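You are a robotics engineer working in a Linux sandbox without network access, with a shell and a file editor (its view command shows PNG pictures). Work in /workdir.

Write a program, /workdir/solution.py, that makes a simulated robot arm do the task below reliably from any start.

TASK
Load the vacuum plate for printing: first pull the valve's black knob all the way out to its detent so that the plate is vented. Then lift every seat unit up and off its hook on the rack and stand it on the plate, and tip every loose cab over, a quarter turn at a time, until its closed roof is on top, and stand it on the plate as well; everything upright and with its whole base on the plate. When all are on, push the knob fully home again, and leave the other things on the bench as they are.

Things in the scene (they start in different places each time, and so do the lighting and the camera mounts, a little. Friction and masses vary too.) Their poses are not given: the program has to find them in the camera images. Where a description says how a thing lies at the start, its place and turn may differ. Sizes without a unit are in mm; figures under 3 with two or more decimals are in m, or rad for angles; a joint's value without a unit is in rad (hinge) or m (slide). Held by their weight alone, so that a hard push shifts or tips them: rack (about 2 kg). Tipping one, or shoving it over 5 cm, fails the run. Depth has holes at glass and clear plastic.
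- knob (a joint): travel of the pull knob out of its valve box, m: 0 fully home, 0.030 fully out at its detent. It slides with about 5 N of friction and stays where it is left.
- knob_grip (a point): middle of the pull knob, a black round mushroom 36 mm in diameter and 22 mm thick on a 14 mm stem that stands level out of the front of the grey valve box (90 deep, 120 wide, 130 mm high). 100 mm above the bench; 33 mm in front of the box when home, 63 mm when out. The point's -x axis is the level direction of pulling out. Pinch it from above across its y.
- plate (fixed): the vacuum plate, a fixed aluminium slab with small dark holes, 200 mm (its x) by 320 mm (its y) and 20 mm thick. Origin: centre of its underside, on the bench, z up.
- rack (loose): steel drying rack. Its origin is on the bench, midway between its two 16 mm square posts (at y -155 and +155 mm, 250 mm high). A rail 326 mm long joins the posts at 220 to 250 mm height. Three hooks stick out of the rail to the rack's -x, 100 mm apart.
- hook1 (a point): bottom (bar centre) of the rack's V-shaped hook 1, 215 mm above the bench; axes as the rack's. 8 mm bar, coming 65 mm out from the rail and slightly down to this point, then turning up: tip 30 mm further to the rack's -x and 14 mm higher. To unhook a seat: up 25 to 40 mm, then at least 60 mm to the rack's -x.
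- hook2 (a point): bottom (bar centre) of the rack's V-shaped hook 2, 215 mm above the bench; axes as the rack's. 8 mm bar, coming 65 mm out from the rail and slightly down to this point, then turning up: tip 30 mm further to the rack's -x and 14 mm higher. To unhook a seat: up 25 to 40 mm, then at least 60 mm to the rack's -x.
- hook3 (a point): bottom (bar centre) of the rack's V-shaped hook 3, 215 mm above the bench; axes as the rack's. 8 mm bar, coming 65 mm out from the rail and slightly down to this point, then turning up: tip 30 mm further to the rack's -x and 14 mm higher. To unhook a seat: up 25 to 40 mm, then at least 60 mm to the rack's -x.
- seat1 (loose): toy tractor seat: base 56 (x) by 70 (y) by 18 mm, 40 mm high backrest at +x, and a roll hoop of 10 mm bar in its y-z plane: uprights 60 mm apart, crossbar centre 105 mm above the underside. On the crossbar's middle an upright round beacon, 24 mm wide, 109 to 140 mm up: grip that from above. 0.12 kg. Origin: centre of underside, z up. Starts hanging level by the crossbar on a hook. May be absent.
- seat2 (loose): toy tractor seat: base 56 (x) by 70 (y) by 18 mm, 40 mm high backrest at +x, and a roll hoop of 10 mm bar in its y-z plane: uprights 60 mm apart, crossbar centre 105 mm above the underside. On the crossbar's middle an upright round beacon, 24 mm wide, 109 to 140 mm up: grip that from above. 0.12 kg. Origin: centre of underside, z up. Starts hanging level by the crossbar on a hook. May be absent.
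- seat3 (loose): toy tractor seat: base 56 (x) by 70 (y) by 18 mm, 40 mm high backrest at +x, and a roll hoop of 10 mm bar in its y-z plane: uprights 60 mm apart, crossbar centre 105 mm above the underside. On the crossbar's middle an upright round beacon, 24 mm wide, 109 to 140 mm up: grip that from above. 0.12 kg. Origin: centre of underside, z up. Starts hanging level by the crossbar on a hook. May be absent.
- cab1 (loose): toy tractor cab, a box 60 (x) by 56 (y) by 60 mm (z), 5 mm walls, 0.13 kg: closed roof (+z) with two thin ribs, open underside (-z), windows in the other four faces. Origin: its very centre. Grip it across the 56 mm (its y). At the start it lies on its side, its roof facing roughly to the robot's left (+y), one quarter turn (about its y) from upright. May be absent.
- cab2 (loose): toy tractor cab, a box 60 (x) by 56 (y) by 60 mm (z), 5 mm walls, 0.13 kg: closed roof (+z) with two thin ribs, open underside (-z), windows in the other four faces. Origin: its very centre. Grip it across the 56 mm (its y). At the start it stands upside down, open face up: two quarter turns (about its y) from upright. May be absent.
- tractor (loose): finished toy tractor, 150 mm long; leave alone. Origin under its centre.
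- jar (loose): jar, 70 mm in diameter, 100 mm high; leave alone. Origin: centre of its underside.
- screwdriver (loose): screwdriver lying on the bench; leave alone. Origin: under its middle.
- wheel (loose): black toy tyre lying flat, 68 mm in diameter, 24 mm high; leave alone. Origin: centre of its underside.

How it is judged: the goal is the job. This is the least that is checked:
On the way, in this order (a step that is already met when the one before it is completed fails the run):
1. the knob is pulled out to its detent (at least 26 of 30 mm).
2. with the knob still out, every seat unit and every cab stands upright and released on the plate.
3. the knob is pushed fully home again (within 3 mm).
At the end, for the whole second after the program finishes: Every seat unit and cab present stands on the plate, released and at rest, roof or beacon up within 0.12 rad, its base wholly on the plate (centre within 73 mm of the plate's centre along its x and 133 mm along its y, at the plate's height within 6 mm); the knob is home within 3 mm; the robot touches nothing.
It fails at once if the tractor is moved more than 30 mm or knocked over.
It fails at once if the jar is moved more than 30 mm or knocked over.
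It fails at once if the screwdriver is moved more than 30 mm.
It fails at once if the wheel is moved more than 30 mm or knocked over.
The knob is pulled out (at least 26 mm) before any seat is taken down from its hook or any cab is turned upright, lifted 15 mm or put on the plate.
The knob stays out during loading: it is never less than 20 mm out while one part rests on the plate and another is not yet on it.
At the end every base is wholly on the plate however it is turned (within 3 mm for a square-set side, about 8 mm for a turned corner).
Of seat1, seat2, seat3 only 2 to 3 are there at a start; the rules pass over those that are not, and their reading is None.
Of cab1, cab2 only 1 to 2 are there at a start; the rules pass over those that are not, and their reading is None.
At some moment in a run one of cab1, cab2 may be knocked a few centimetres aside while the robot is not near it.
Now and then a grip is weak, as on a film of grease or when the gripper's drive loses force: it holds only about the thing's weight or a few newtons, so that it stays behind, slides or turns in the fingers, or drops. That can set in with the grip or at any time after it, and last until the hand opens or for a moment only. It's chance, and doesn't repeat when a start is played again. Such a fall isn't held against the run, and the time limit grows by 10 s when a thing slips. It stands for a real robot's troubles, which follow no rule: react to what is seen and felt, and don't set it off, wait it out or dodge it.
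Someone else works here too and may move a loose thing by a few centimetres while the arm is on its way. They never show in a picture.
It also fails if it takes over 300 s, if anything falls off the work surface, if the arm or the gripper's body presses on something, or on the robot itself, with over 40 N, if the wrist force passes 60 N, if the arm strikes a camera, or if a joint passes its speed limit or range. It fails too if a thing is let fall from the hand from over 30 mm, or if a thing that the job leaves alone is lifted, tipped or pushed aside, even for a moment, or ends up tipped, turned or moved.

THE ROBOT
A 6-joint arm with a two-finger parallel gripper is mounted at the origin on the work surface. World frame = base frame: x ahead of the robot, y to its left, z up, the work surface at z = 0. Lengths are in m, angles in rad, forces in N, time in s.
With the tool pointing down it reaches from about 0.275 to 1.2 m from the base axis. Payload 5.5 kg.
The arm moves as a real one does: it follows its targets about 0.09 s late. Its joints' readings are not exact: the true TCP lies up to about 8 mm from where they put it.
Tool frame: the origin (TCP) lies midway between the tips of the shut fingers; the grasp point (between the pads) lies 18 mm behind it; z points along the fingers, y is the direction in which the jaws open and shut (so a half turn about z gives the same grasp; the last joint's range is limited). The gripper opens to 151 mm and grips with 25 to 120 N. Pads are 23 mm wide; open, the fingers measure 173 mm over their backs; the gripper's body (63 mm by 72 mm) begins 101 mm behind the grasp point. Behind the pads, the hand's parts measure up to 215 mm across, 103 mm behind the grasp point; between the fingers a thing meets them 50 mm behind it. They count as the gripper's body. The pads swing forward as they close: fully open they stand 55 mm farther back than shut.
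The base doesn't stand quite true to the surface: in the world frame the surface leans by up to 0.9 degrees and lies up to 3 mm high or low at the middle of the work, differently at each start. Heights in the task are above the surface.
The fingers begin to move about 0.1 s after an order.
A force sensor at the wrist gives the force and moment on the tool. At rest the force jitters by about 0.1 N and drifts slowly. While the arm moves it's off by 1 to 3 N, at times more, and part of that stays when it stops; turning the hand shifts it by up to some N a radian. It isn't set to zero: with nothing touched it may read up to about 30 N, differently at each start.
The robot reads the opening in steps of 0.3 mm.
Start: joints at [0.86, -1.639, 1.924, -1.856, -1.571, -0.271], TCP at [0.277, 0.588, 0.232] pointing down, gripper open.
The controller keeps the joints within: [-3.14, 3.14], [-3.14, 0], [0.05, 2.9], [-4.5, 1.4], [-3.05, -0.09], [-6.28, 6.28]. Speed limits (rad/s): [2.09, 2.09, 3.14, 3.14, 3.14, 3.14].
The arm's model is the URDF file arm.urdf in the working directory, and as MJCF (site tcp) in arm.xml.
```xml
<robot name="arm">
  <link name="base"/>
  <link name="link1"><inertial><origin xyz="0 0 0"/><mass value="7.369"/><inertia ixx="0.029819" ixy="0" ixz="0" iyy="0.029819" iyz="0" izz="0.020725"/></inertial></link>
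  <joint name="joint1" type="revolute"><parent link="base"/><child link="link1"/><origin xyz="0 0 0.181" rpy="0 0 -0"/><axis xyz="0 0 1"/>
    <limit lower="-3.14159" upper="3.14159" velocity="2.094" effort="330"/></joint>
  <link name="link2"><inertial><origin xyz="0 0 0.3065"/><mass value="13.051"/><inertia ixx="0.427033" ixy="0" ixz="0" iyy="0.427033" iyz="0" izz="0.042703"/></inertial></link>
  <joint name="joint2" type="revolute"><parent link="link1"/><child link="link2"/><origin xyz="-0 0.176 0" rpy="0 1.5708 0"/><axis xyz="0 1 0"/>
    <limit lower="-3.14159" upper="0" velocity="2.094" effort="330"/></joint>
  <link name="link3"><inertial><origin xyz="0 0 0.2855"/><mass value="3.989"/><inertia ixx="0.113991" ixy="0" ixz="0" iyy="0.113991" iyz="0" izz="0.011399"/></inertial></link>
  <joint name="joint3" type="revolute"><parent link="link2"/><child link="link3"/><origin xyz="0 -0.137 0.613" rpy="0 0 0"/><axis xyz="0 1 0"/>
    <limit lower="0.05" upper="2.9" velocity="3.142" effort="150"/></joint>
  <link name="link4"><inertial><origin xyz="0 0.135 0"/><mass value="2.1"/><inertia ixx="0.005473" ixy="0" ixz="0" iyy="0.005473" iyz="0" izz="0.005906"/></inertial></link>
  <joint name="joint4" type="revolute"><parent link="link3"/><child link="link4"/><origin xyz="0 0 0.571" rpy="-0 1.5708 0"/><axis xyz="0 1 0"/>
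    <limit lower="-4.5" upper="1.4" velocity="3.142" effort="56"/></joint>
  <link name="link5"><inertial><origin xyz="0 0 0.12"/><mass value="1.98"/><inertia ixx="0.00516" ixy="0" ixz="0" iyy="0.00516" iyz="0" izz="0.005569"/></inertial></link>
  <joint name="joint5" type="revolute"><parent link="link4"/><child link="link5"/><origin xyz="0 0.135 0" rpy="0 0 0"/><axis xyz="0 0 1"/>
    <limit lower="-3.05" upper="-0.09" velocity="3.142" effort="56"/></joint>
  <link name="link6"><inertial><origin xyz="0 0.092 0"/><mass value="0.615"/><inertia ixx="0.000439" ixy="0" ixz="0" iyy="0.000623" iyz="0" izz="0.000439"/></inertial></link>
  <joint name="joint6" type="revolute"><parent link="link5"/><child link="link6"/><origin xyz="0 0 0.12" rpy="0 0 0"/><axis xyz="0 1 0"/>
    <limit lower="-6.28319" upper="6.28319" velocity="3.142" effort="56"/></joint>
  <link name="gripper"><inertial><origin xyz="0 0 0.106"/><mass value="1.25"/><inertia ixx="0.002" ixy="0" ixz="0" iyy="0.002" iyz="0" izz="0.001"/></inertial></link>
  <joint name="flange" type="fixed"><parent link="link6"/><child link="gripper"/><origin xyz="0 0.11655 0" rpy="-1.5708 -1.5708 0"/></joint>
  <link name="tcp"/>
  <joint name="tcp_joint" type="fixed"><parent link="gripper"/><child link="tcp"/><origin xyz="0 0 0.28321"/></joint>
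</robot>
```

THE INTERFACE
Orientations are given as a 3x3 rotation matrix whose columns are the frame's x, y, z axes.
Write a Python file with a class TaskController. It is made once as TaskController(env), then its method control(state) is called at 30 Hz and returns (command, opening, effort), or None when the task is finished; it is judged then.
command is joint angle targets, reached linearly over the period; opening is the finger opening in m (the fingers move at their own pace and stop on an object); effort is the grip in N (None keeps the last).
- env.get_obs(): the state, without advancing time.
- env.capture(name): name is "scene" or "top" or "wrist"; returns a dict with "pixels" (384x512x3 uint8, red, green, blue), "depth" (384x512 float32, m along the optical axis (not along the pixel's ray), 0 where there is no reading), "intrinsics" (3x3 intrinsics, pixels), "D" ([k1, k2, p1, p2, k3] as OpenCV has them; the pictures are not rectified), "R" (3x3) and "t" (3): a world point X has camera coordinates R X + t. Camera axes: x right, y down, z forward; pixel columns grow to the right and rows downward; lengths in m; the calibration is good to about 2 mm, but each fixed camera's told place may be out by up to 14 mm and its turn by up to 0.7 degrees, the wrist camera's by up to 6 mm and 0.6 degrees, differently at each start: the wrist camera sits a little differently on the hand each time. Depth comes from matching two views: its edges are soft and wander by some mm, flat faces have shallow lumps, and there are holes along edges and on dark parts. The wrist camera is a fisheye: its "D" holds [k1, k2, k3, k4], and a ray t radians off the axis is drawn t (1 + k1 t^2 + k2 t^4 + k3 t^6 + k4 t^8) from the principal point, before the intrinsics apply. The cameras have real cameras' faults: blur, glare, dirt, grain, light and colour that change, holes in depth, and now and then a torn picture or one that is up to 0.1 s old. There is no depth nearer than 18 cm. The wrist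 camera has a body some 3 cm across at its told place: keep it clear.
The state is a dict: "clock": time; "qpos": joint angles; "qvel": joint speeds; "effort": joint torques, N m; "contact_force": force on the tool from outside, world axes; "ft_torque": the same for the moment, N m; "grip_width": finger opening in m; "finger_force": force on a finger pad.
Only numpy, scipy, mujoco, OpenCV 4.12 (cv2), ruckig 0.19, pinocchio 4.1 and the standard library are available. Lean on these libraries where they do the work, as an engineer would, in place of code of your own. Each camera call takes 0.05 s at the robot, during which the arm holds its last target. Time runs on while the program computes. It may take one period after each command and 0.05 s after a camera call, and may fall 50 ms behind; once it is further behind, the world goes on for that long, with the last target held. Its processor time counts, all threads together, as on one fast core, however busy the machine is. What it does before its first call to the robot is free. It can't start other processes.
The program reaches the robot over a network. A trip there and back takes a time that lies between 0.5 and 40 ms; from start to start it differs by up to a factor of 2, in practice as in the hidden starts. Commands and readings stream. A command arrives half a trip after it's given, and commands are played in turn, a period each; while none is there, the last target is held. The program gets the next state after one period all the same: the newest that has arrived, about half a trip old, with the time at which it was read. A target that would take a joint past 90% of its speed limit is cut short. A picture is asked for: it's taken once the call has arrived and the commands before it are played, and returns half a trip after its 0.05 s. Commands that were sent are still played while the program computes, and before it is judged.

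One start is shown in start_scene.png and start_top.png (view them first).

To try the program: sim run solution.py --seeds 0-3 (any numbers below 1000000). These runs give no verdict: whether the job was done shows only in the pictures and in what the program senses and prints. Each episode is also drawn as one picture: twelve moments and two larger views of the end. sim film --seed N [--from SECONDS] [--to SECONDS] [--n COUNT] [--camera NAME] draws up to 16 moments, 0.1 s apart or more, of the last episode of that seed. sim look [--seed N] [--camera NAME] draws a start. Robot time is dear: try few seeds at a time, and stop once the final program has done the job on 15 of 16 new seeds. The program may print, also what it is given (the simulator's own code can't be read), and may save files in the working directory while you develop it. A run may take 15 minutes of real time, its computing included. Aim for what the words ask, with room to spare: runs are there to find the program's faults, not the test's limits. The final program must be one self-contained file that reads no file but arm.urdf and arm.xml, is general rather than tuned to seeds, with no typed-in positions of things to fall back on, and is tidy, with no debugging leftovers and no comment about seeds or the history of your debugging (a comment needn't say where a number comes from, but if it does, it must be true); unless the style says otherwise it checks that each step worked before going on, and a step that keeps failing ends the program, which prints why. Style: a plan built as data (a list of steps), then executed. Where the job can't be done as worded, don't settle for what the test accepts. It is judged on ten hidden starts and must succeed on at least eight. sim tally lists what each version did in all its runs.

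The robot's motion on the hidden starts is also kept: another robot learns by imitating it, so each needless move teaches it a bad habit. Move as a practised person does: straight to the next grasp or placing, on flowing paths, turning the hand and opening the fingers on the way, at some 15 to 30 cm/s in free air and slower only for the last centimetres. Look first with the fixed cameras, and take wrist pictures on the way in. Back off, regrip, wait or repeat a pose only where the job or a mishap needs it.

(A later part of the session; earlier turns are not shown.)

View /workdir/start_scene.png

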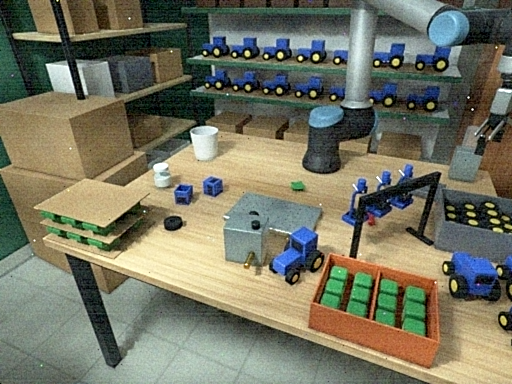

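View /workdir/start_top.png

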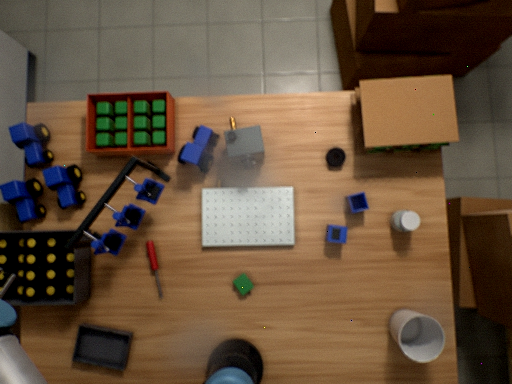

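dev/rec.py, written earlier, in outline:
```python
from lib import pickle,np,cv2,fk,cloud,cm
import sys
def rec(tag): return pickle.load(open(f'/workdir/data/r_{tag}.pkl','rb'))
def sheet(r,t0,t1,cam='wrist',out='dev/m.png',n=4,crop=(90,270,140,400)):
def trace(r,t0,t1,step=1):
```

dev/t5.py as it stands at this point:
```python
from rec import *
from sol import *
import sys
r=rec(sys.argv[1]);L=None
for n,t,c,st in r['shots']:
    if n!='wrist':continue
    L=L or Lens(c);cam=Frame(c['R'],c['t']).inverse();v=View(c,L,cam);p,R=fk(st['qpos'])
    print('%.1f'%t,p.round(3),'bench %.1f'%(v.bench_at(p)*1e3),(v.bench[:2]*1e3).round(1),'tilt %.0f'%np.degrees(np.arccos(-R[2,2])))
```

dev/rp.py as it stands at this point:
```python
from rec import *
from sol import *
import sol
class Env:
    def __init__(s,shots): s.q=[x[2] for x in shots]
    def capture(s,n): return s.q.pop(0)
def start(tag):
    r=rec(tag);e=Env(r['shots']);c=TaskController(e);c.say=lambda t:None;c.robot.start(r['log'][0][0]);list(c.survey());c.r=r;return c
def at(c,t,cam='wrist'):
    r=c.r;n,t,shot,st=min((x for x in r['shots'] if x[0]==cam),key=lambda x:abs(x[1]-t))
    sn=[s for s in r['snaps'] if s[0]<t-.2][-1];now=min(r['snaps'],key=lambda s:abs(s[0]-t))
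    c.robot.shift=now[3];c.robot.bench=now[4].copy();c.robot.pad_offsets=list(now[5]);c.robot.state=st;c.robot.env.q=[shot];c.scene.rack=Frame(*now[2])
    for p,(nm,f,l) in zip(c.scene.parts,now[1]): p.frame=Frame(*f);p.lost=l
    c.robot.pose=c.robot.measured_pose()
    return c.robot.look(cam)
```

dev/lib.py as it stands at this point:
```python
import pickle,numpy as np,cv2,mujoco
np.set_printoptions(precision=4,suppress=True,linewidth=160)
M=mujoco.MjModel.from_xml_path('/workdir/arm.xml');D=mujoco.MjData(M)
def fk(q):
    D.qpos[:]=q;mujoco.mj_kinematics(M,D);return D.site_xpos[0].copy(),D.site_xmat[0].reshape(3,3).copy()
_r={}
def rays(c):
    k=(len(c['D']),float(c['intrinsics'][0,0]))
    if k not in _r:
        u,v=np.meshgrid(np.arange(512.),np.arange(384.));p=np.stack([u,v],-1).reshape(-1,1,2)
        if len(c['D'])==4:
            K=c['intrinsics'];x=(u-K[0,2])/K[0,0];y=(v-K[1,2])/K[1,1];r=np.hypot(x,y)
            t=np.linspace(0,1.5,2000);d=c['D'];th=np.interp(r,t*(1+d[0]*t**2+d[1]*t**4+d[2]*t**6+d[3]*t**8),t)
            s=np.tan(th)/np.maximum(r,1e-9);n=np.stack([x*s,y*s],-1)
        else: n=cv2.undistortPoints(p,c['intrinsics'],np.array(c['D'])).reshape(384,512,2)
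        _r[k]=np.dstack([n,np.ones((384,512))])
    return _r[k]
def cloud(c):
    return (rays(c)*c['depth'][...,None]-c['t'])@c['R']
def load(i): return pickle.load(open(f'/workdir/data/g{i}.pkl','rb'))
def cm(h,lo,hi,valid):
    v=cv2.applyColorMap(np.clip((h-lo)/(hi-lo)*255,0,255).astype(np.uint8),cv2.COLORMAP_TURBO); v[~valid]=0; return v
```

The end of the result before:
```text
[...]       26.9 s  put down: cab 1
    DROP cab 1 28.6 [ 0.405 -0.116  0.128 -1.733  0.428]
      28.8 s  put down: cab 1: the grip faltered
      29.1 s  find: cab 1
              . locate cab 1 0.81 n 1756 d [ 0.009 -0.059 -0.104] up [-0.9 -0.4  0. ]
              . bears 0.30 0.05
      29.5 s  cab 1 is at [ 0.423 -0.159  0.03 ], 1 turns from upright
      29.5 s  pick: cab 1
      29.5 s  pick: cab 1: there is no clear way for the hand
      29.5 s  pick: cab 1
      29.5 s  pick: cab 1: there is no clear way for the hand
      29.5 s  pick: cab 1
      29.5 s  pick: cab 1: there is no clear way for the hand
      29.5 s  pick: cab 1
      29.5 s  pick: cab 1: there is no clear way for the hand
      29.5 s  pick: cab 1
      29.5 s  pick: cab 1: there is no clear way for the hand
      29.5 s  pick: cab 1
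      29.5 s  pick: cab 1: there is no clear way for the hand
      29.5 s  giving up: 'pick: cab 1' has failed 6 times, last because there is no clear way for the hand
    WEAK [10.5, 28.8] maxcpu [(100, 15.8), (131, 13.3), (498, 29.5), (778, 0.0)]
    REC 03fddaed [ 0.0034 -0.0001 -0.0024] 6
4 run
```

```bash
cd /workdir; grep -nE "^seed|peaks|drawn|shift|run" dev/out.txt | cut -c1-260; ls -t *.png sim* 2>/dev/null| head; sim --help
```

```text
1:seed 14: ran (38.61 s, 0.75 s of it while the program computed)
2:  peaks (forces smoothed over 0.04 s; joint_speed as a share of its limit): {'wrist_N': 20.01, 'joint_speed': 0.56}; upsets: ['cab2 knocked at 23.0 s']
92:seed 15: ran (71.58 s, 0.54 s of it while the program computed)
93:  peaks (forces smoothed over 0.04 s; joint_speed as a share of its limit): {'wrist_N': 21.91, 'joint_speed': 0.69}; upsets: ['cab1 knocked at 34.5 s']
267:seed 16: ran (22.23 s, 0.05 s of it while the program computed)
268:  peaks (forces smoothed over 0.04 s; joint_speed as a share of its limit): {'wrist_N': 21.87, 'joint_speed': 0.64}; upsets: ['cab1 was moved 20 mm at 5.6 s']
314:seed 17: ran (31.17 s, 0.34 s of it while the program computed)
315:  peaks (forces smoothed over 0.04 s; joint_speed as a share of its limit): {'wrist_N': 19.22, 'joint_speed': 0.65}
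390:seed 14 drawn, picture: /workdir/pics/film_42_14.png
391:seed 15 drawn, picture: /workdir/pics/film_42_15.png
392:seed 16 drawn, picture: /workdir/pics/film_42_16.png
393:seed 17 drawn, picture: /workdir/pics/film_42_17.png
394:4 run
start_scene.png
start_top.png
usage: sim [-h] {run,look,film,tally} ...

positional arguments:
  {run,look,film,tally}

options:
  -h, --help            show this help message and exit
```

View /workdir/pics/film_42_14.png

View /workdir/pics/film_42_16.png

View /workdir/pics/film_42_15.png

View /workdir/pics/film_42_17.png

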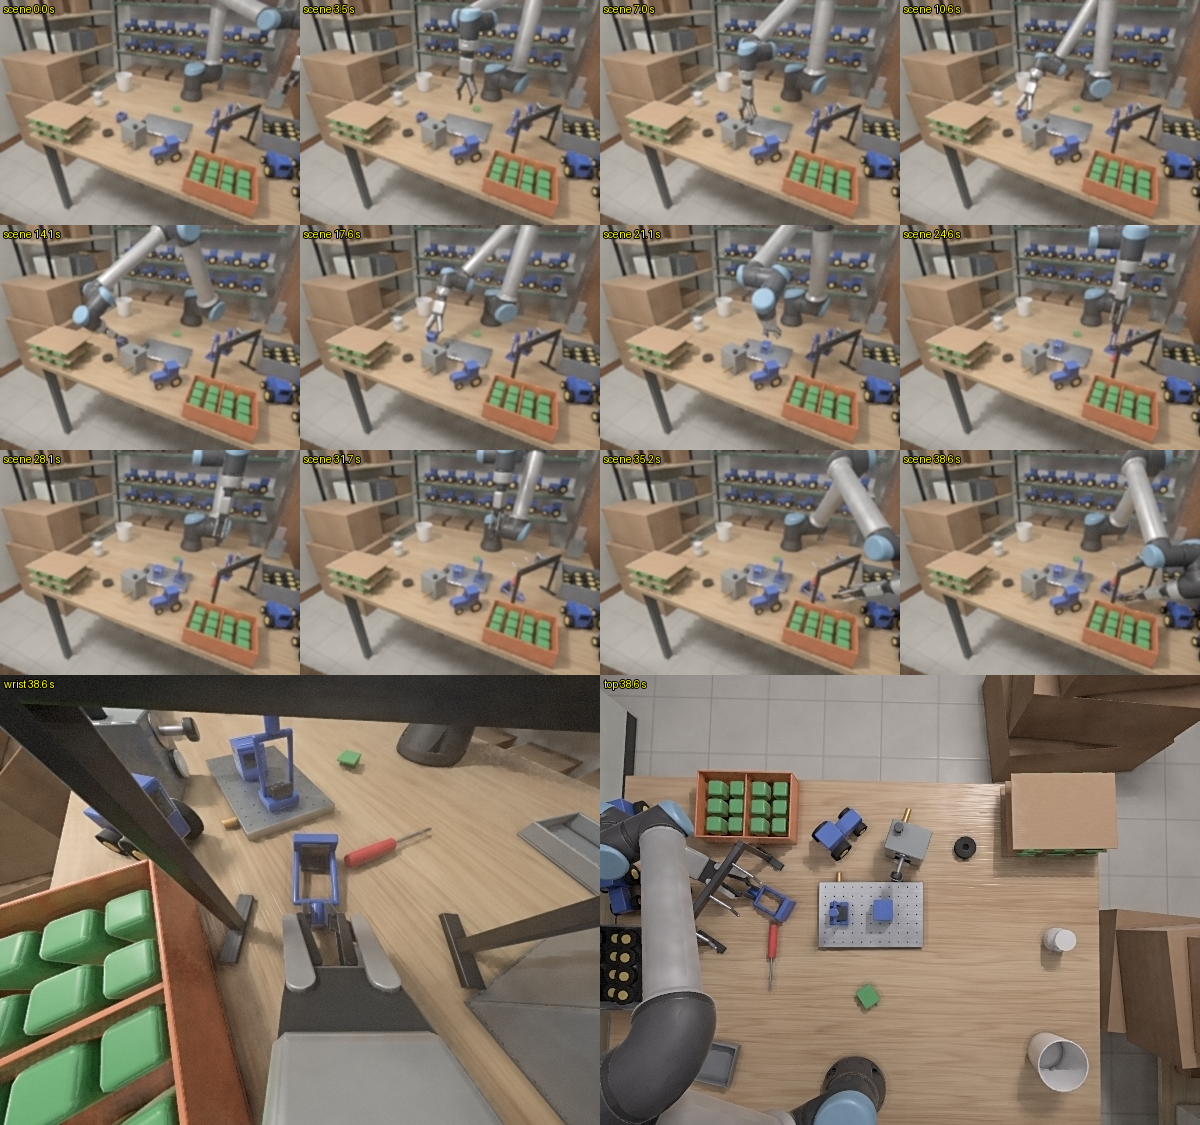

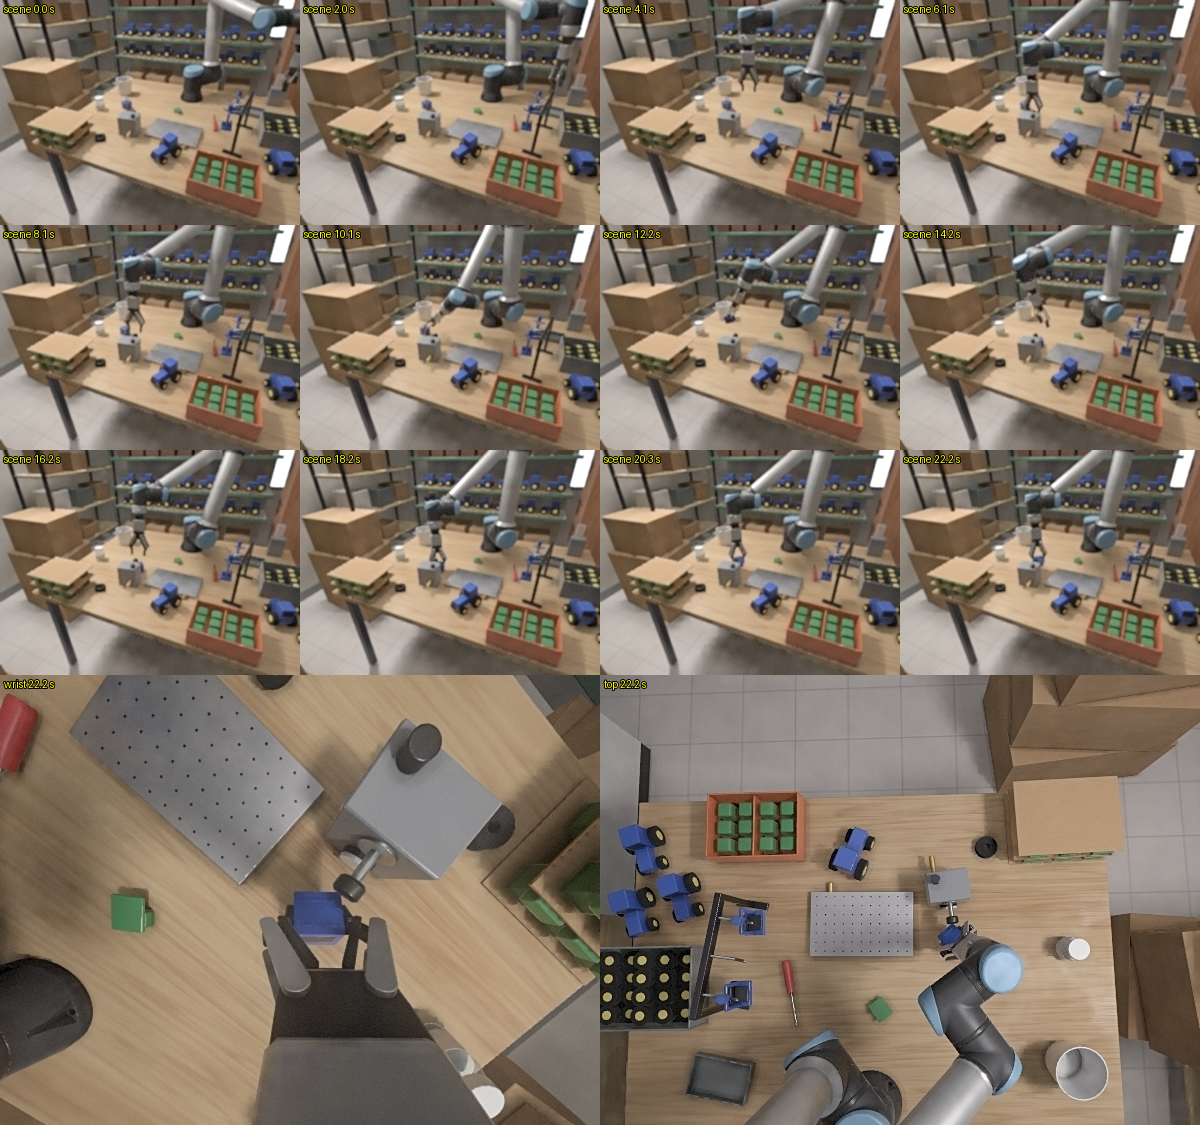

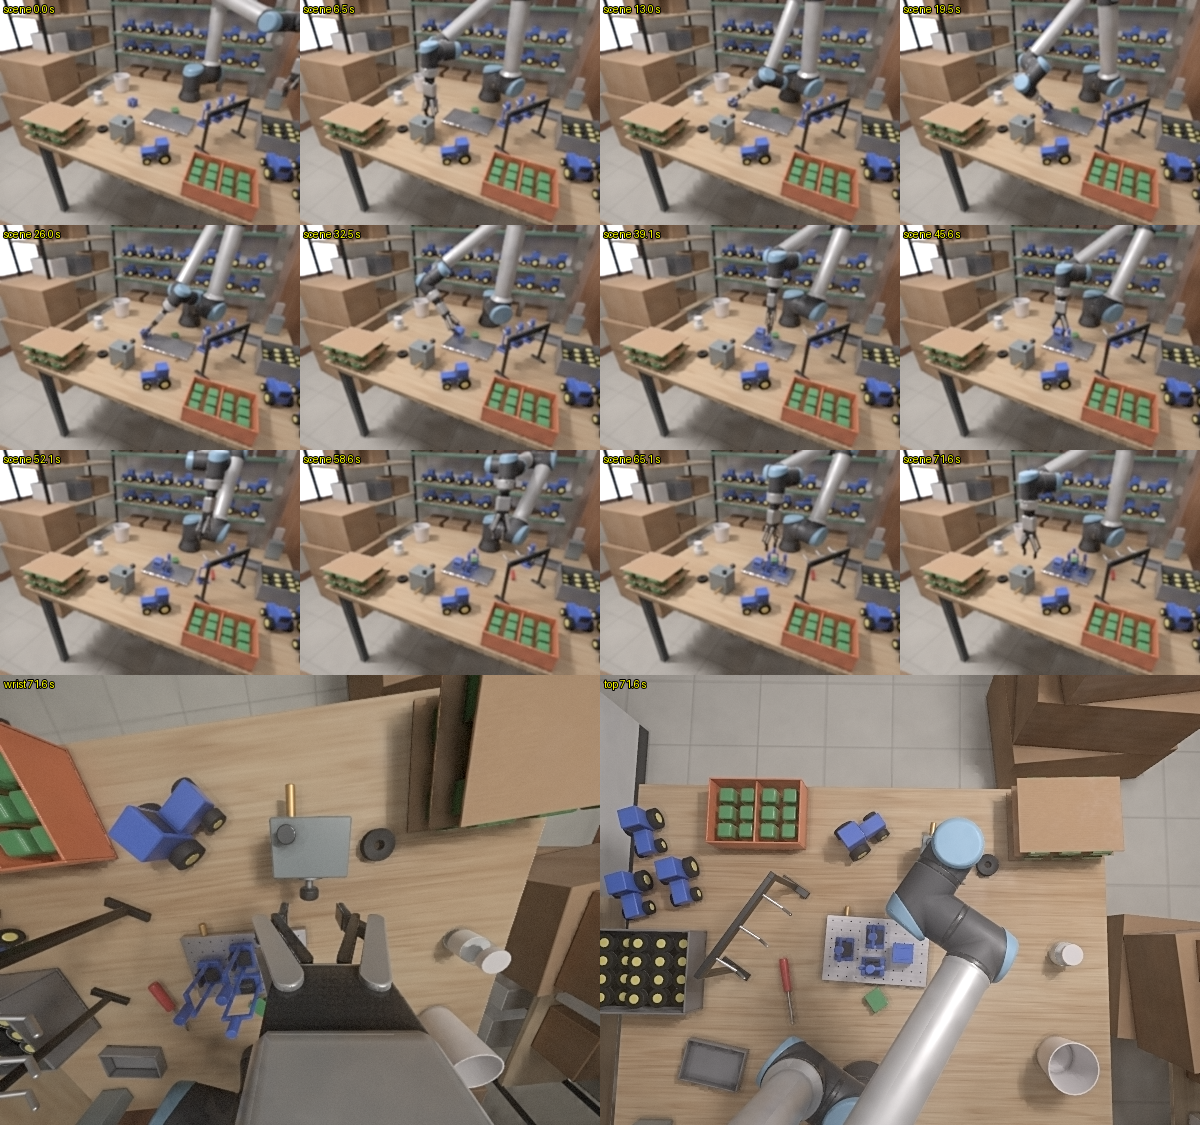

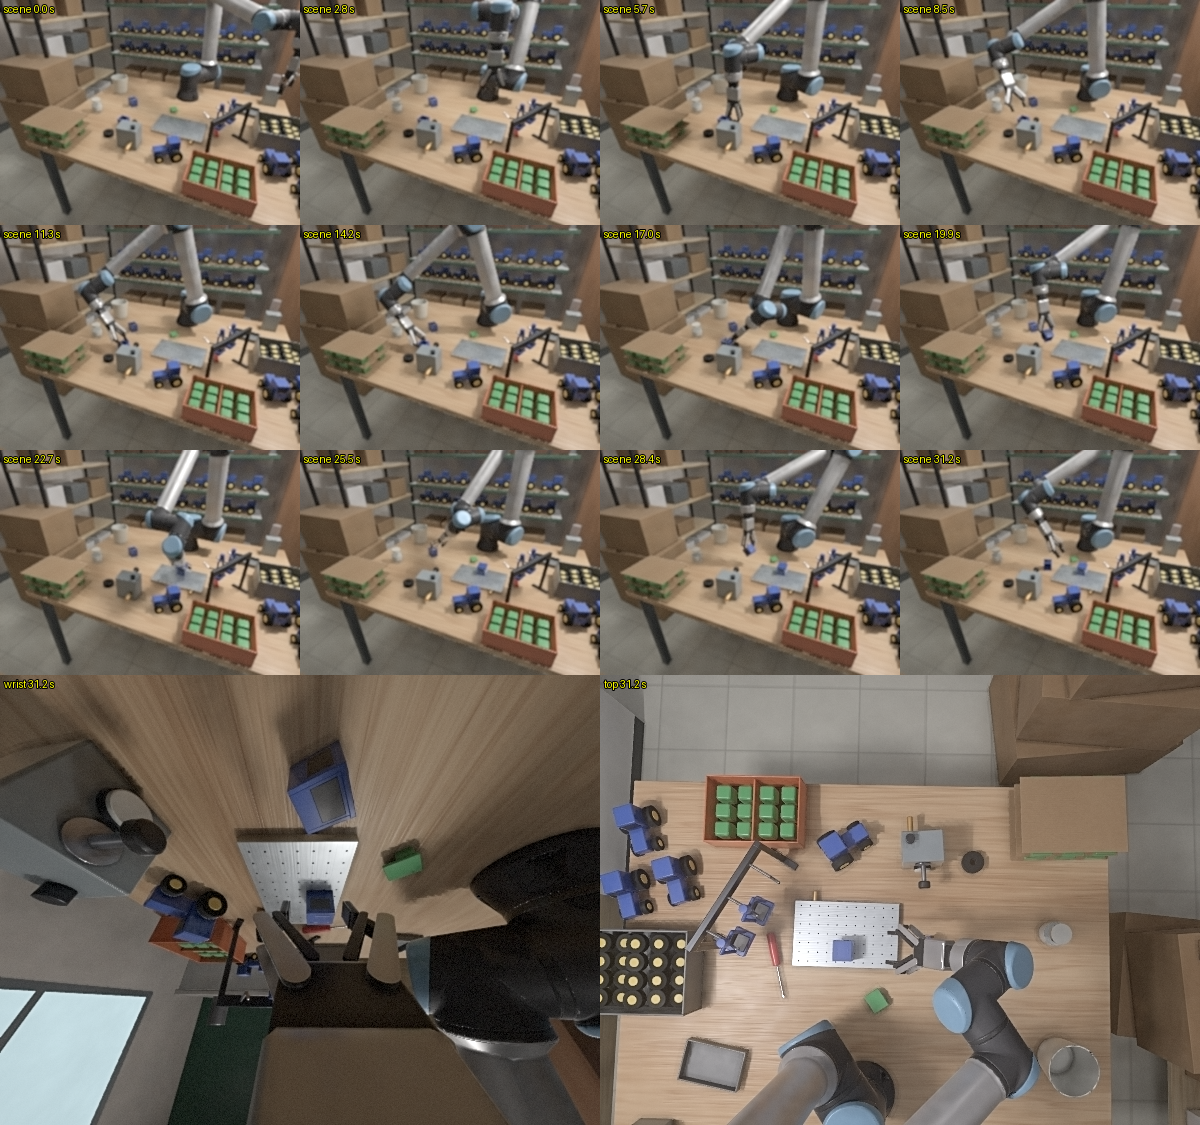

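```bash
cd /workdir; cat > dev/t5.py <<'E'
from rec import *
rows=[]
for tag in ('01fe1d58','00a7d519','01cb0dd0','03fddaed'):
    r=rec(tag);tops=[s for s in r['shots'] if s[0]=='top']
    print(tag,[round(s[1],1) for s in tops])
    rows.append(np.hstack([tops[k][2]['pixels'][60:340,:,::-1] for k in (0,-2,-1)]))
cv2.imwrite('dev/m.png',np.vstack(rows))
E
python3 dev/t5.py; sim film --seed 14 --from 30 --to 38 --n 12 --camera top
```

View /workdir/dev/m.png

```text
01fe1d58 [0.0, 0.0, 0.0, 23.7, 29.5, 36.2]
00a7d519 [0.0, 0.0, 0.0, 36.5, 43.8, 50.1, 54.0, 60.5, 63.9, 67.2, 70.0]
01cb0dd0 [0.0, 0.0, 0.0, 0.0, 0.0, 0.0, 0.0, 0.0, 0.0]
03fddaed [0.0, 0.0, 0.0, 10.0, 13.6, 18.3, 26.6]
picture: /workdir/pics/part_2_14.png
```

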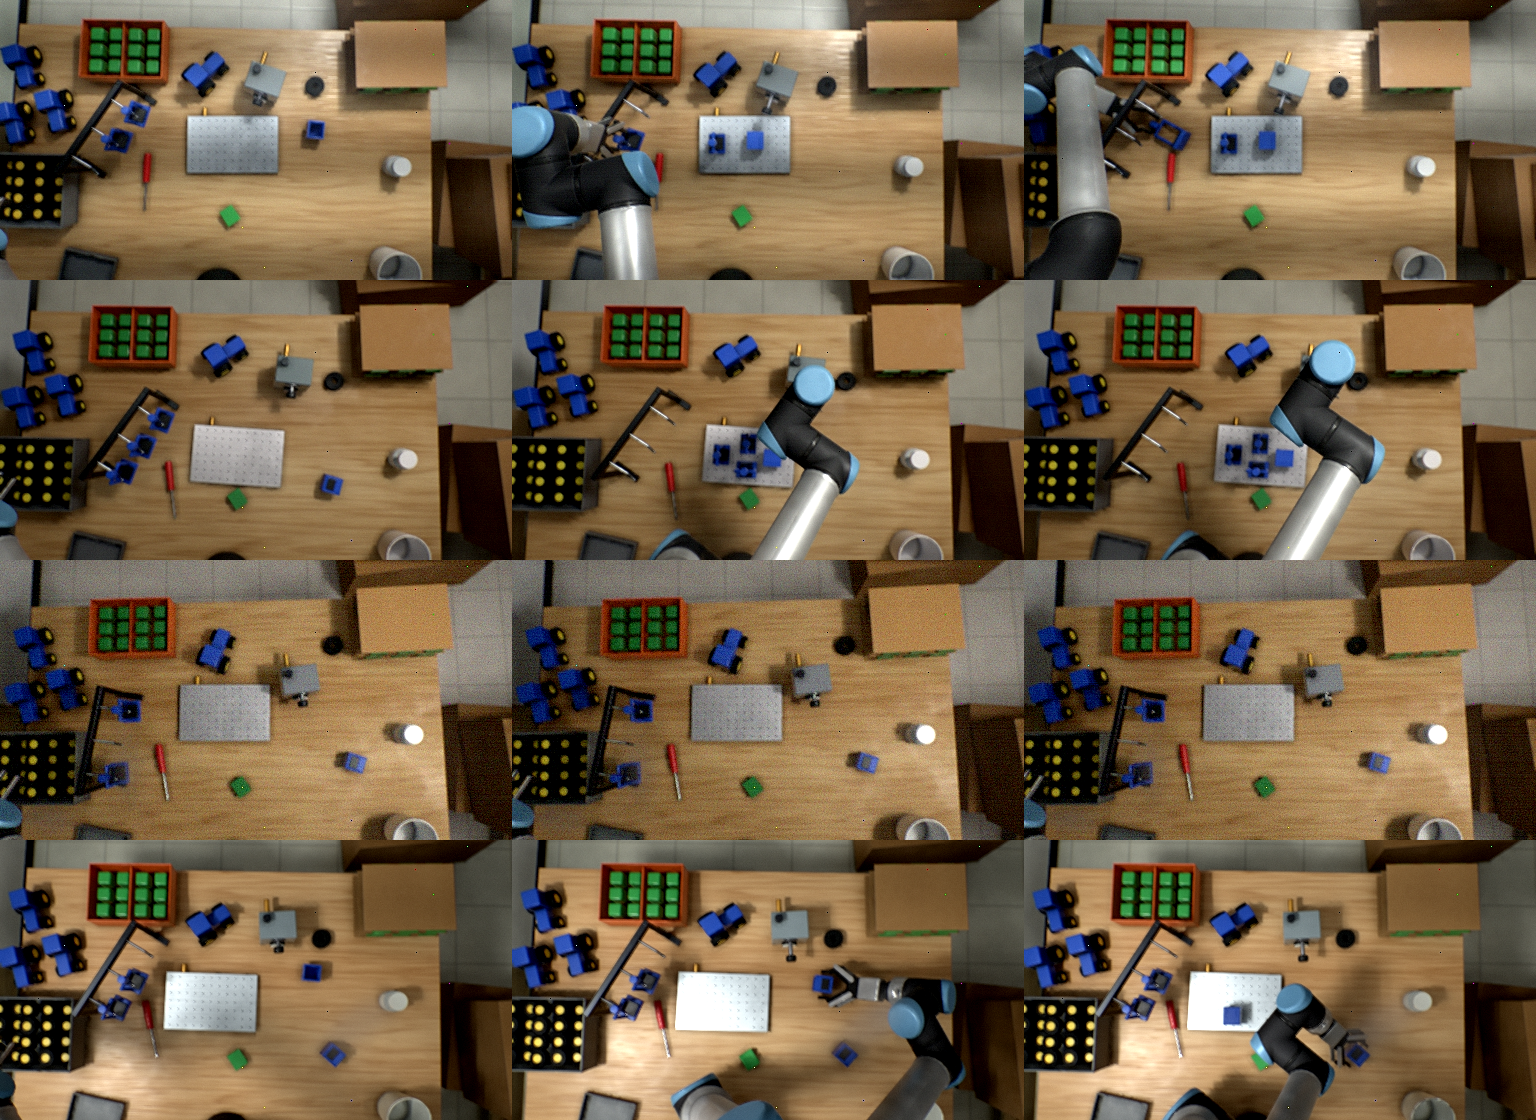

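```bash
cd /workdir; sed -n 267,282p dev/out.txt | cut -c1-160; sim film --seed 15 --from 50.8 --to 55.6 --n 16 --camera wrist
```

```text
seed 16: ran (22.23 s, 0.05 s of it while the program computed)
  peaks (forces smoothed over 0.04 s; joint_speed as a share of its limit): {'wrist_N': 21.87, 'joint_speed': 0.64}; upsets: ['cab1 was moved 20 mm at 5.6 s']
  printed:
       0.0 s  survey
       0.0 s  survey: no cab is to be seen
       0.0 s  survey
       0.0 s  survey: no cab is to be seen
       0.0 s  survey
              . survey cab 0.62
       0.0 s  found cab 1 (1 turns), seat 1 (0 turns), seat 2 (0 turns)
       0.0 s  pull knob
              . bench change -2.6
              . knob error [ 0.0012 -0.0001  0.    ] bench 0.0015
              . knob closed, F [-2.6  3.   5.7]
       7.5 s  knob moved 28.8 mm, end stop felt, seen 28.7 mm out
       7.5 s  pick: cab 1
picture: /workdir/pics/part_3_15.png
```

View /workdir/pics/part_3_15.png

```bash
cd /workdir; cat > dev/t5.py <<'E'
from rp import *
import glob
r=rec('01cb0dd0')
tops=[s[2] for s in r['shots'] if s[0]=='top']
for k in (0,3,6):
    sh=merged(tops[k:k+3]);v=View(sh,Lens(sh),Frame(np.array(sh['R']),np.array(sh['t'])).inverse())
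    blue = v.cloud[(v.cloud[:, 3] > BLUE) & (v.cloud[:, 0] > 0.2)]
    th=0.4 * np.percentile(blue[:, 3], 75);print('th',th)
    blue=blue[blue[:,3]>th];tall = blue[blue[:, 2] > 0.08]
    for patch in clusters(blue[blue[:, 2] < 0.08], 10):
        c=np.percentile(patch[:, :3], [2, 98], axis=0).mean(axis=0)
        print(len(patch),c.round(3),np.ptp(patch[:,:2],axis=0).round(3),np.percentile(patch[:, 2], 95).round(3),np.sum(length(tall[:, :2] - c[:2]) < 0.08),np.percentile(patch[:,3],[10,50,90]).round(2))
E
python3 dev/t5.py
```

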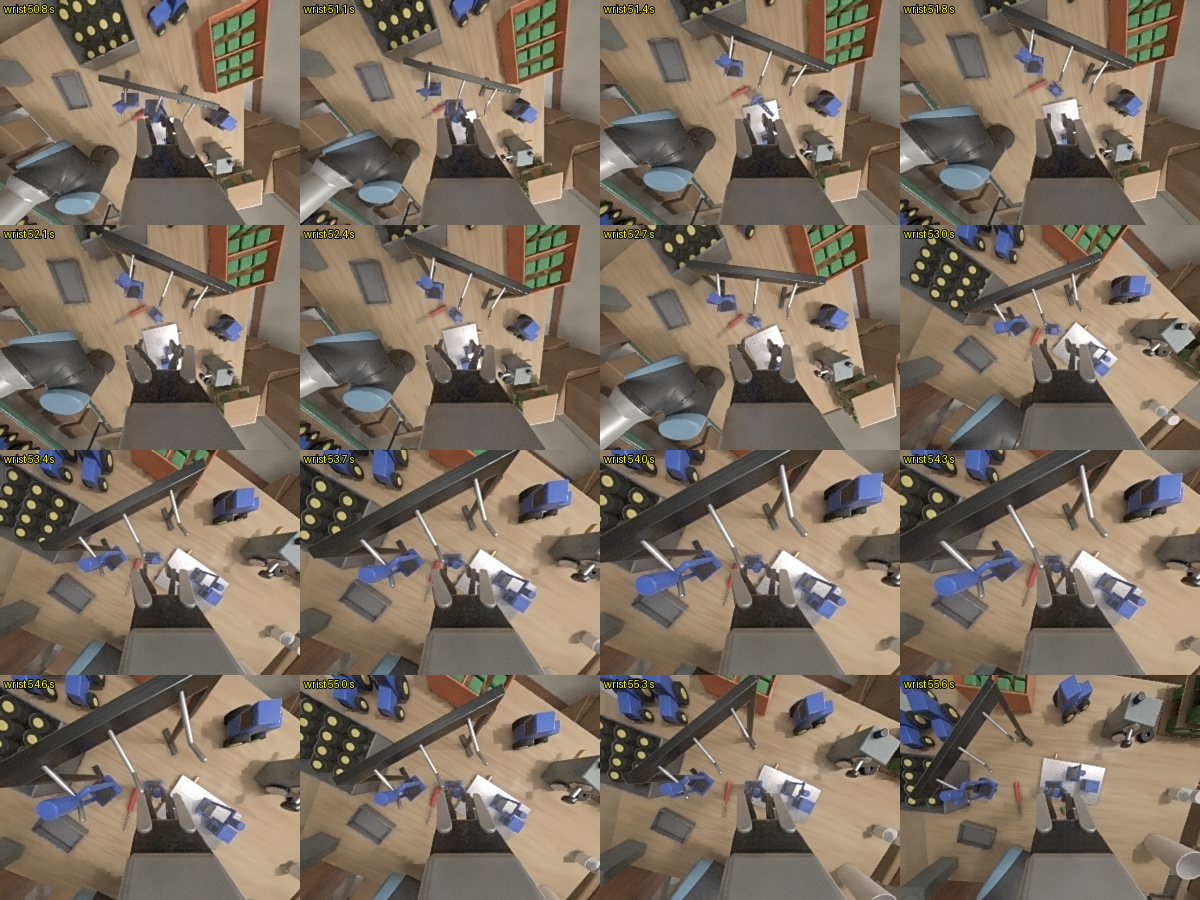

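```text
th 0.18417266607284546
11 [ 0.318 -0.442  0.057] [0.004 0.019] 0.061 0 [0.19 0.2  0.22]
47 [ 0.346 -0.415  0.052] [0.049 0.023] 0.06 0 [0.19 0.21 0.23]
509 [0.57  0.696 0.05 ] [0.138 0.06 ] 0.074 353 [0.32 0.46 0.56]
455 [0.612 0.555 0.054] [0.138 0.088] 0.075 339 [0.29 0.46 0.53]
331 [0.746 0.016 0.058] [0.139 0.074] 0.074 357 [0.25 0.31 0.37]
478 [0.763 0.673 0.048] [0.136 0.069] 0.073 355 [0.31 0.45 0.57]
th 0.1841269850730896
66 [ 0.343 -0.427  0.049] [0.055 0.05 ] 0.061 0 [0.19 0.21 0.23]
13 [ 0.351 -0.457  0.058] [0.023 0.017] 0.062 0 [0.19 0.19 0.2 ]
515 [0.57  0.697 0.048] [0.14  0.066] 0.074 349 [0.32 0.46 0.57]
459 [0.613 0.557 0.054] [0.135 0.099] 0.073 340 [0.28 0.47 0.54]
326 [0.746 0.015 0.058] [0.142 0.07 ] 0.074 364 [0.25 0.31 0.36]
13 [0.705 0.08  0.067] [0.022 0.023] 0.077 364 [0.25 0.31 0.38]
482 [0.761 0.674 0.049] [0.134 0.073] 0.072 357 [0.31 0.45 0.55]
th 0.18478578925132752
82 [ 0.343 -0.432  0.055] [0.058 0.057] 0.062 0 [0.19 0.2  0.23]
506 [0.57  0.697 0.049] [0.137 0.076] 0.073 354 [0.32 0.46 0.56]
460 [0.613 0.558 0.053] [0.14 0.09] 0.074 333 [0.29 0.47 0.54]
317 [0.748 0.014 0.056] [0.139 0.07 ] 0.075 361 [0.25 0.31 0.35]
481 [0.762 0.676 0.048] [0.134 0.079] 0.072 358 [0.32 0.46 0.55]
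```

```bash
cd /workdir; cat dev/t4.py dev/t3.py; ls data; cat dev/grab.py
```

```text
from lib import load
from sol import *
np.set_printoptions(precision=3,suppress=True,linewidth=200)
for i in range(16):
    g=load(i);c=merged(g['top']);view=View(c,Lens(c),Frame(c['R'],c['t']).inverse());sc=Scene(view)
    blue = view.cloud[(view.cloud[:, 3] > BLUE) & (view.cloud[:, 0] > 0.2)];tall = blue[blue[:, 2] > 0.08]
    print(i,[ (p.name,p.turns,round(np.degrees(wrap(heading(p.frame.R[:,1]),np.pi)))) for p in sc.parts if p.shape is CAB])
    for patch in clusters(blue[blue[:, 2] < 0.08], 80):
        centre = np.percentile(patch[:, :3], [2, 98], axis=0).mean(axis=0)
        if centre[1]<.2: print('  ',centre,len(patch),np.sum(length(tall[:, :2] - centre[:2]) < 0.08),np.ptp(patch[:, :2], axis=0),np.percentile(patch[:, 2], 95).round(3),np.median(patch[:,3]).round(2),round(recognise_cab(view, sc.raised(view.around(centre, 0.052)), sc.support)[0],2))
from lib import load
from sol import *
import time
np.set_printoptions(precision=3,suppress=True,linewidth=200)
class Env:
    def __init__(s,g): s.g=g;s.n=Counter()
    def capture(s,n): s.n[n]+=1;return s.g[n][s.n[n]%3]
import sys
def go(i):
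    g=load(i);c=TaskController(Env(g));c.say=lambda t:None;c.robot.start(g['st']);t0=time.process_time()
    list(c.survey());t1=time.process_time();plan=c.build_plan();t2=time.process_time();sc=c.scene
    c.head_for(sc.knob_grasp(sc.knob_travel),.1*UP,.07);t3=time.process_time()
    print(i,'%.2f %.2f %.2f'%(t1-t0,t2-t1,t3-t2),'T %.1f zmax %.2f'%(c.robot.track.times[-1],c.robot.track.poses[:,2].max()),'knob on plate',sc.plate.into(sc.knob.p)[:2],len(sc.clutter.data),[(s.action[:4],s.part.name) for s in plan if s.action=='pick'])
    sc.knob_travel=.03;pres=sc.knob_grasp(sc.knob_travel)
    for p in [s.part for k,s in enumerate(plan) if s.action=='put_down' and s.turns==0]:
        for k in range(max(p.turns,1)+1):
            t0=time.process_time();gr=choose_grasp(sc,p,pres);t1=time.process_time()
            if gr is None: print('   NO GRASP',p.name);break
            c.robot.pose=pres;c.head_for(gr.pose,-hand_frame(gr.pose).R[:,2]*gr.standoff,gr.opening);c.robot.state=dict(c.robot.state,grip_width=gr.width);T1=c.robot.track.times[-1];z1=c.robot.track.poses[:,2].max();t2=time.process_time()
            c.robot.pose=gr.pose;c.take_up(p,gr);c.leave=c.way_out(p,.04);pt,goal=c.place_for(p,gr.pose);t3=time.process_time();c.head_for(goal,.08*UP,gr.width);t4=time.process_time()
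            p.frame=hand_frame(goal)@c.grip;c.held=None;c.leave=[.07*UP];pres=goal
            print('   ',p.name,'ms %.0f %.0f %.0f %.0f'%tuple(np.diff([t0,t1,t2,t3,t4])*1e3),np.degrees(gr.pose[3:]).round(),gr.width,round(gr.opening,3),'T %.1f z %.2f'%(T1,z1),'->',sc.plate.into(pt),np.degrees(goal[3:]).round(),'T %.1f z %.2f'%(c.robot.track.times[-1],c.robot.track.poses[:,2].max()),sc.loaded(p))
            if sc.loaded(p):break

for i in map(int,sys.argv[1:]) if sys.argv[1:] else range(16):
    try: go(i)
    except Mishap as m: print('   MISHAP',m)
fly.pkl
g0.pkl
g1.pkl
g10.pkl
g11.pkl
g12.pkl
g13.pkl
g14.pkl
g15.pkl
g2.pkl
g3.pkl
g4.pkl
g5.pkl
g6.pkl
g7.pkl
g8.pkl
g9.pkl
p0.pkl
p1.pkl
p2.pkl
p3.pkl
r_00a7d519.pkl
r_01cb0dd0.pkl
r_01fe1d58.pkl
r_03fddaed.pkl
import pickle,time,os,numpy as np
class TaskController:
    def __init__(s,env):
        s.env=env
    def control(s,st):
        d={'st':st}
        for n in ('top','scene','wrist'):
            d[n]=[s.env.capture(n) for _ in range(3)]
        d['st2']=s.env.get_obs()
        i=0
        while os.path.exists(f'/workdir/data/g{i}.pkl'): i+=1
        pickle.dump(d,open(f'/workdir/data/g{i}.pkl','wb'))
        print(i,st,d['st2']['clock'],os.getcwd())
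        return None
```

```bash
cd /workdir; sim run dev/grab.py --seeds 1000-1023 > dev/grab.txt; ls data | grep -c '^g'; tail -3 dev/grab.txt; df -h . | tail -1
```

```text
40
            0.00119608]), 'effort': array([ 2.26698983e-01, -3.93445489e+01, -4.74978831e+01, -4.59731472e+00,
            1.38653395e-02, -1.99970254e-02]), 'contact_force': array([-2.97625366,  3.6724028 , -0.87721019]), 'ft_torque': array([ 0.00041994, -0.06577949, -0.23205483]), 'finger_force': 0.0, 'grip_width': 0.150788} 0.5583 /workdir
24 run
/dev/vda        252G  3.4G   78G   5% /
```

```bash
cd /workdir; cat > dev/t4.py <<'E'
from lib import load
from rec import rec,cv2
from sol import *
np.set_printoptions(precision=3,suppress=True,linewidth=200)
G=[load(i)['top'] for i in range(40)]+[[s[2] for s in rec(t)['shots'] if s[0]=='top'][:3] for t in ('01cb0dd0','03fddaed')]
ims=[]
for i,g in enumerate(G):
    c=merged(g);view=View(c,Lens(c),Frame(c['R'],c['t']).inverse())
    im=c['pixels'][100:310,40:440,::-1].copy()
    try: sc=Scene(view)
    except Mishap as m: print(i,'MISHAP',m);sc=None
    if sc:
        for p in sc.parts:
            u=view.lens.pixels(view.camera.into(p.middle[None]))[0]-[40,100];cv2.putText(im,str(p.turns),tuple(int(x) for x in u+[10,-8]),0,.5,(0,0,255),2)
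    cv2.putText(im,str(i),(5,205),0,.6,(0,0,0),2);ims.append(im)
    blue = view.cloud[(view.cloud[:, 3] > BLUE) & (view.cloud[:, 0] > 0.2)];tall = blue[blue[:, 2] > 0.08]
    out=[]
    for patch in clusters(blue[(blue[:, 2] < 0.08)&(blue[:,2]>.03)], 30):
        centre = np.percentile(patch[:, :3], [2, 98], axis=0).mean(axis=0);nt=np.sum(length(tall[:, :2] - centre[:2]) < 0.08)
        if nt<100: out.append(f'{centre[:2].round(2)} n{len(patch)} t{nt} s{np.ptp(patch[:, :2], axis=0).max():.3f} b{np.median(patch[:,3]):.2f}')
    print(i,'th %.2f'%(.4*np.percentile(blue[:,3],75)),sc and len([p for p in sc.parts if p.shape is CAB]),' | '.join(out))
while len(ims)%4: ims.append(ims[0]*0)
for k,n in ((0,'m'),(24,'m2')):
    cv2.imwrite(f'dev/{n}.png',np.vstack([np.hstack(ims[j:j+4]) for j in range(k,min(k+24,len(ims)),4)]))
E
python3 dev/t4.py
```

```text
0 th 0.14 1 [ 0.42 -0.41] n298 t0 s0.077 b0.28
1 th 0.14 2 [ 0.46 -0.3 ] n258 t0 s0.079 b0.35 | [ 0.65 -0.3 ] n133 t0 s0.076 b0.34
2 th 0.14 2 [ 0.42 -0.43] n278 t0 s0.072 b0.33 | [ 0.47 -0.26] n107 t0 s0.067 b0.32
3 th 0.15 2 [ 0.43 -0.31] n120 t0 s0.073 b0.28 | [ 0.45 -0.19] n252 t0 s0.070 b0.28
4 th 0.18 1 [ 0.53 -0.37] n257 t0 s0.067 b0.25
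5 th 0.19 2 [ 0.35 -0.25] n253 t0 s0.074 b0.25 | [ 0.63 -0.29] n122 t0 s0.072 b0.29
6 th 0.14 1 [0.27 0.71] n35 t81 s0.080 b0.08 | [ 0.59 -0.38] n155 t0 s0.084 b0.28
7 th 0.18 1 [ 0.47 -0.31] n258 t0 s0.071 b0.34
8 th 0.21 1 [ 0.5  -0.42] n131 t0 s0.073 b0.29
9 th 0.10 1 [ 0.57 -0.41] n154 t0 s0.067 b0.21
10 th 0.08 1 [ 0.49 -0.44] n144 t0 s0.071 b0.15
11 th 0.16 2 [ 0.32 -0.35] n141 t0 s0.077 b0.35 | [ 0.48 -0.23] n243 t0 s0.067 b0.31
12 th 0.17 2 [ 0.5  -0.25] n260 t0 s0.076 b0.27 | [ 0.62 -0.26] n140 t0 s0.064 b0.26
13 th 0.12 2 [ 0.39 -0.39] n261 t0 s0.073 b0.22 | [ 0.52 -0.4 ] n154 t0 s0.080 b0.22
14 th 0.16 1 [ 0.58 -0.32] n135 t0 s0.061 b0.24
15 th 0.18 1 [ 0.33 -0.35] n278 t0 s0.074 b0.27
16 th 0.15 2 [ 0.42 -0.29] n133 t0 s0.066 b0.30 | [ 0.42 -0.19] n253 t0 s0.069 b0.35
17 th 0.13 1 [ 0.42 -0.39] n136 t0 s0.062 b0.10 | [ 0.52 -0.34] n118 t0 s0.068 b0.16 | [0.59 0.68] n497 t71 s0.140 b0.34
18 th 0.17 1 [ 0.51 -0.28] n101 t0 s0.072 b0.26
19 th 0.13 1 [ 0.49 -0.35] n135 t0 s0.069 b0.25
20 th 0.16 2 [ 0.31 -0.4 ] n173 t0 s0.076 b0.29 | [ 0.44 -0.35] n270 t0 s0.076 b0.25
21 th 0.16 2 [ 0.38 -0.33] n263 t0 s0.072 b0.20 | [ 0.6  -0.37] n133 t0 s0.062 b0.26
22 th 0.14 2 [ 0.4  -0.39] n281 t0 s0.069 b0.31 | [ 0.51 -0.34] n126 t0 s0.074 b0.28
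23 th 0.10 2 [ 0.41 -0.22] n109 t0 s0.070 b0.22 | [ 0.53 -0.33] n249 t0 s0.072 b0.21
24 th 0.20 1 [ 0.51 -0.34] n140 t0 s0.075 b0.28
25 th 0.18 1 [ 0.49 -0.36] n136 t0 s0.064 b0.38
26 th 0.20 1 [ 0.39 -0.4 ] n278 t0 s0.076 b0.23
27 th 0.18 1 [ 0.64 -0.36] n139 t0 s0.077 b0.25
28 th 0.20 1 [ 0.43 -0.37] n279 t0 s0.069 b0.25
29 th 0.19 1 [ 0.46 -0.4 ] n153 t0 s0.066 b0.32
30 th 0.17 2 [0.25 0.6 ] n48 t12 s0.121 b0.09 | [ 0.41 -0.45] n299 t0 s0.073 b0.32 | [ 0.51 -0.32] n133 t0 s0.073 b0.28
31 th 0.16 1 [ 0.45 -0.2 ] n226 t0 s0.066 b0.26
32 th 0.11 2 [ 0.45 -0.24] n242 t0 s0.076 b0.25 | [ 0.47 -0.39] n158 t0 s0.080 b0.26
33 th 0.19 1 [ 0.5  -0.23] n85 t0 s0.070 b0.28
34 th 0.14 1 [ 0.58 -0.4 ] n235 t0 s0.068 b0.17
35 th 0.19 1 [ 0.37 -0.41] n180 t0 s0.076 b0.33
36 th 0.14 1 [ 0.37 -0.38] n287 t0 s0.072 b0.27
37 th 0.14 1 [0.43 0.58] n36 t16 s0.061 b0.11 | [ 0.44 -0.37] n140 t0 s0.076 b0.33
38 th 0.12 2 [ 0.45 -0.42] n146 t0 s0.077 b0.28 | [ 0.52 -0.23] n222 t0 s0.061 b0.21
39 th 0.18 1 [ 0.34 -0.4 ] n157 t0 s0.068 b0.30
40 MISHAP no cab is to be seen
40 th 0.18 None [ 0.34 -0.44] n243 t0 s0.073 b0.17
41 th 0.14 2 [ 0.29 -0.35] n253 t0 s0.078 b0.20 | [ 0.57 -0.28] n127 t0 s0.066 b0.27
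```

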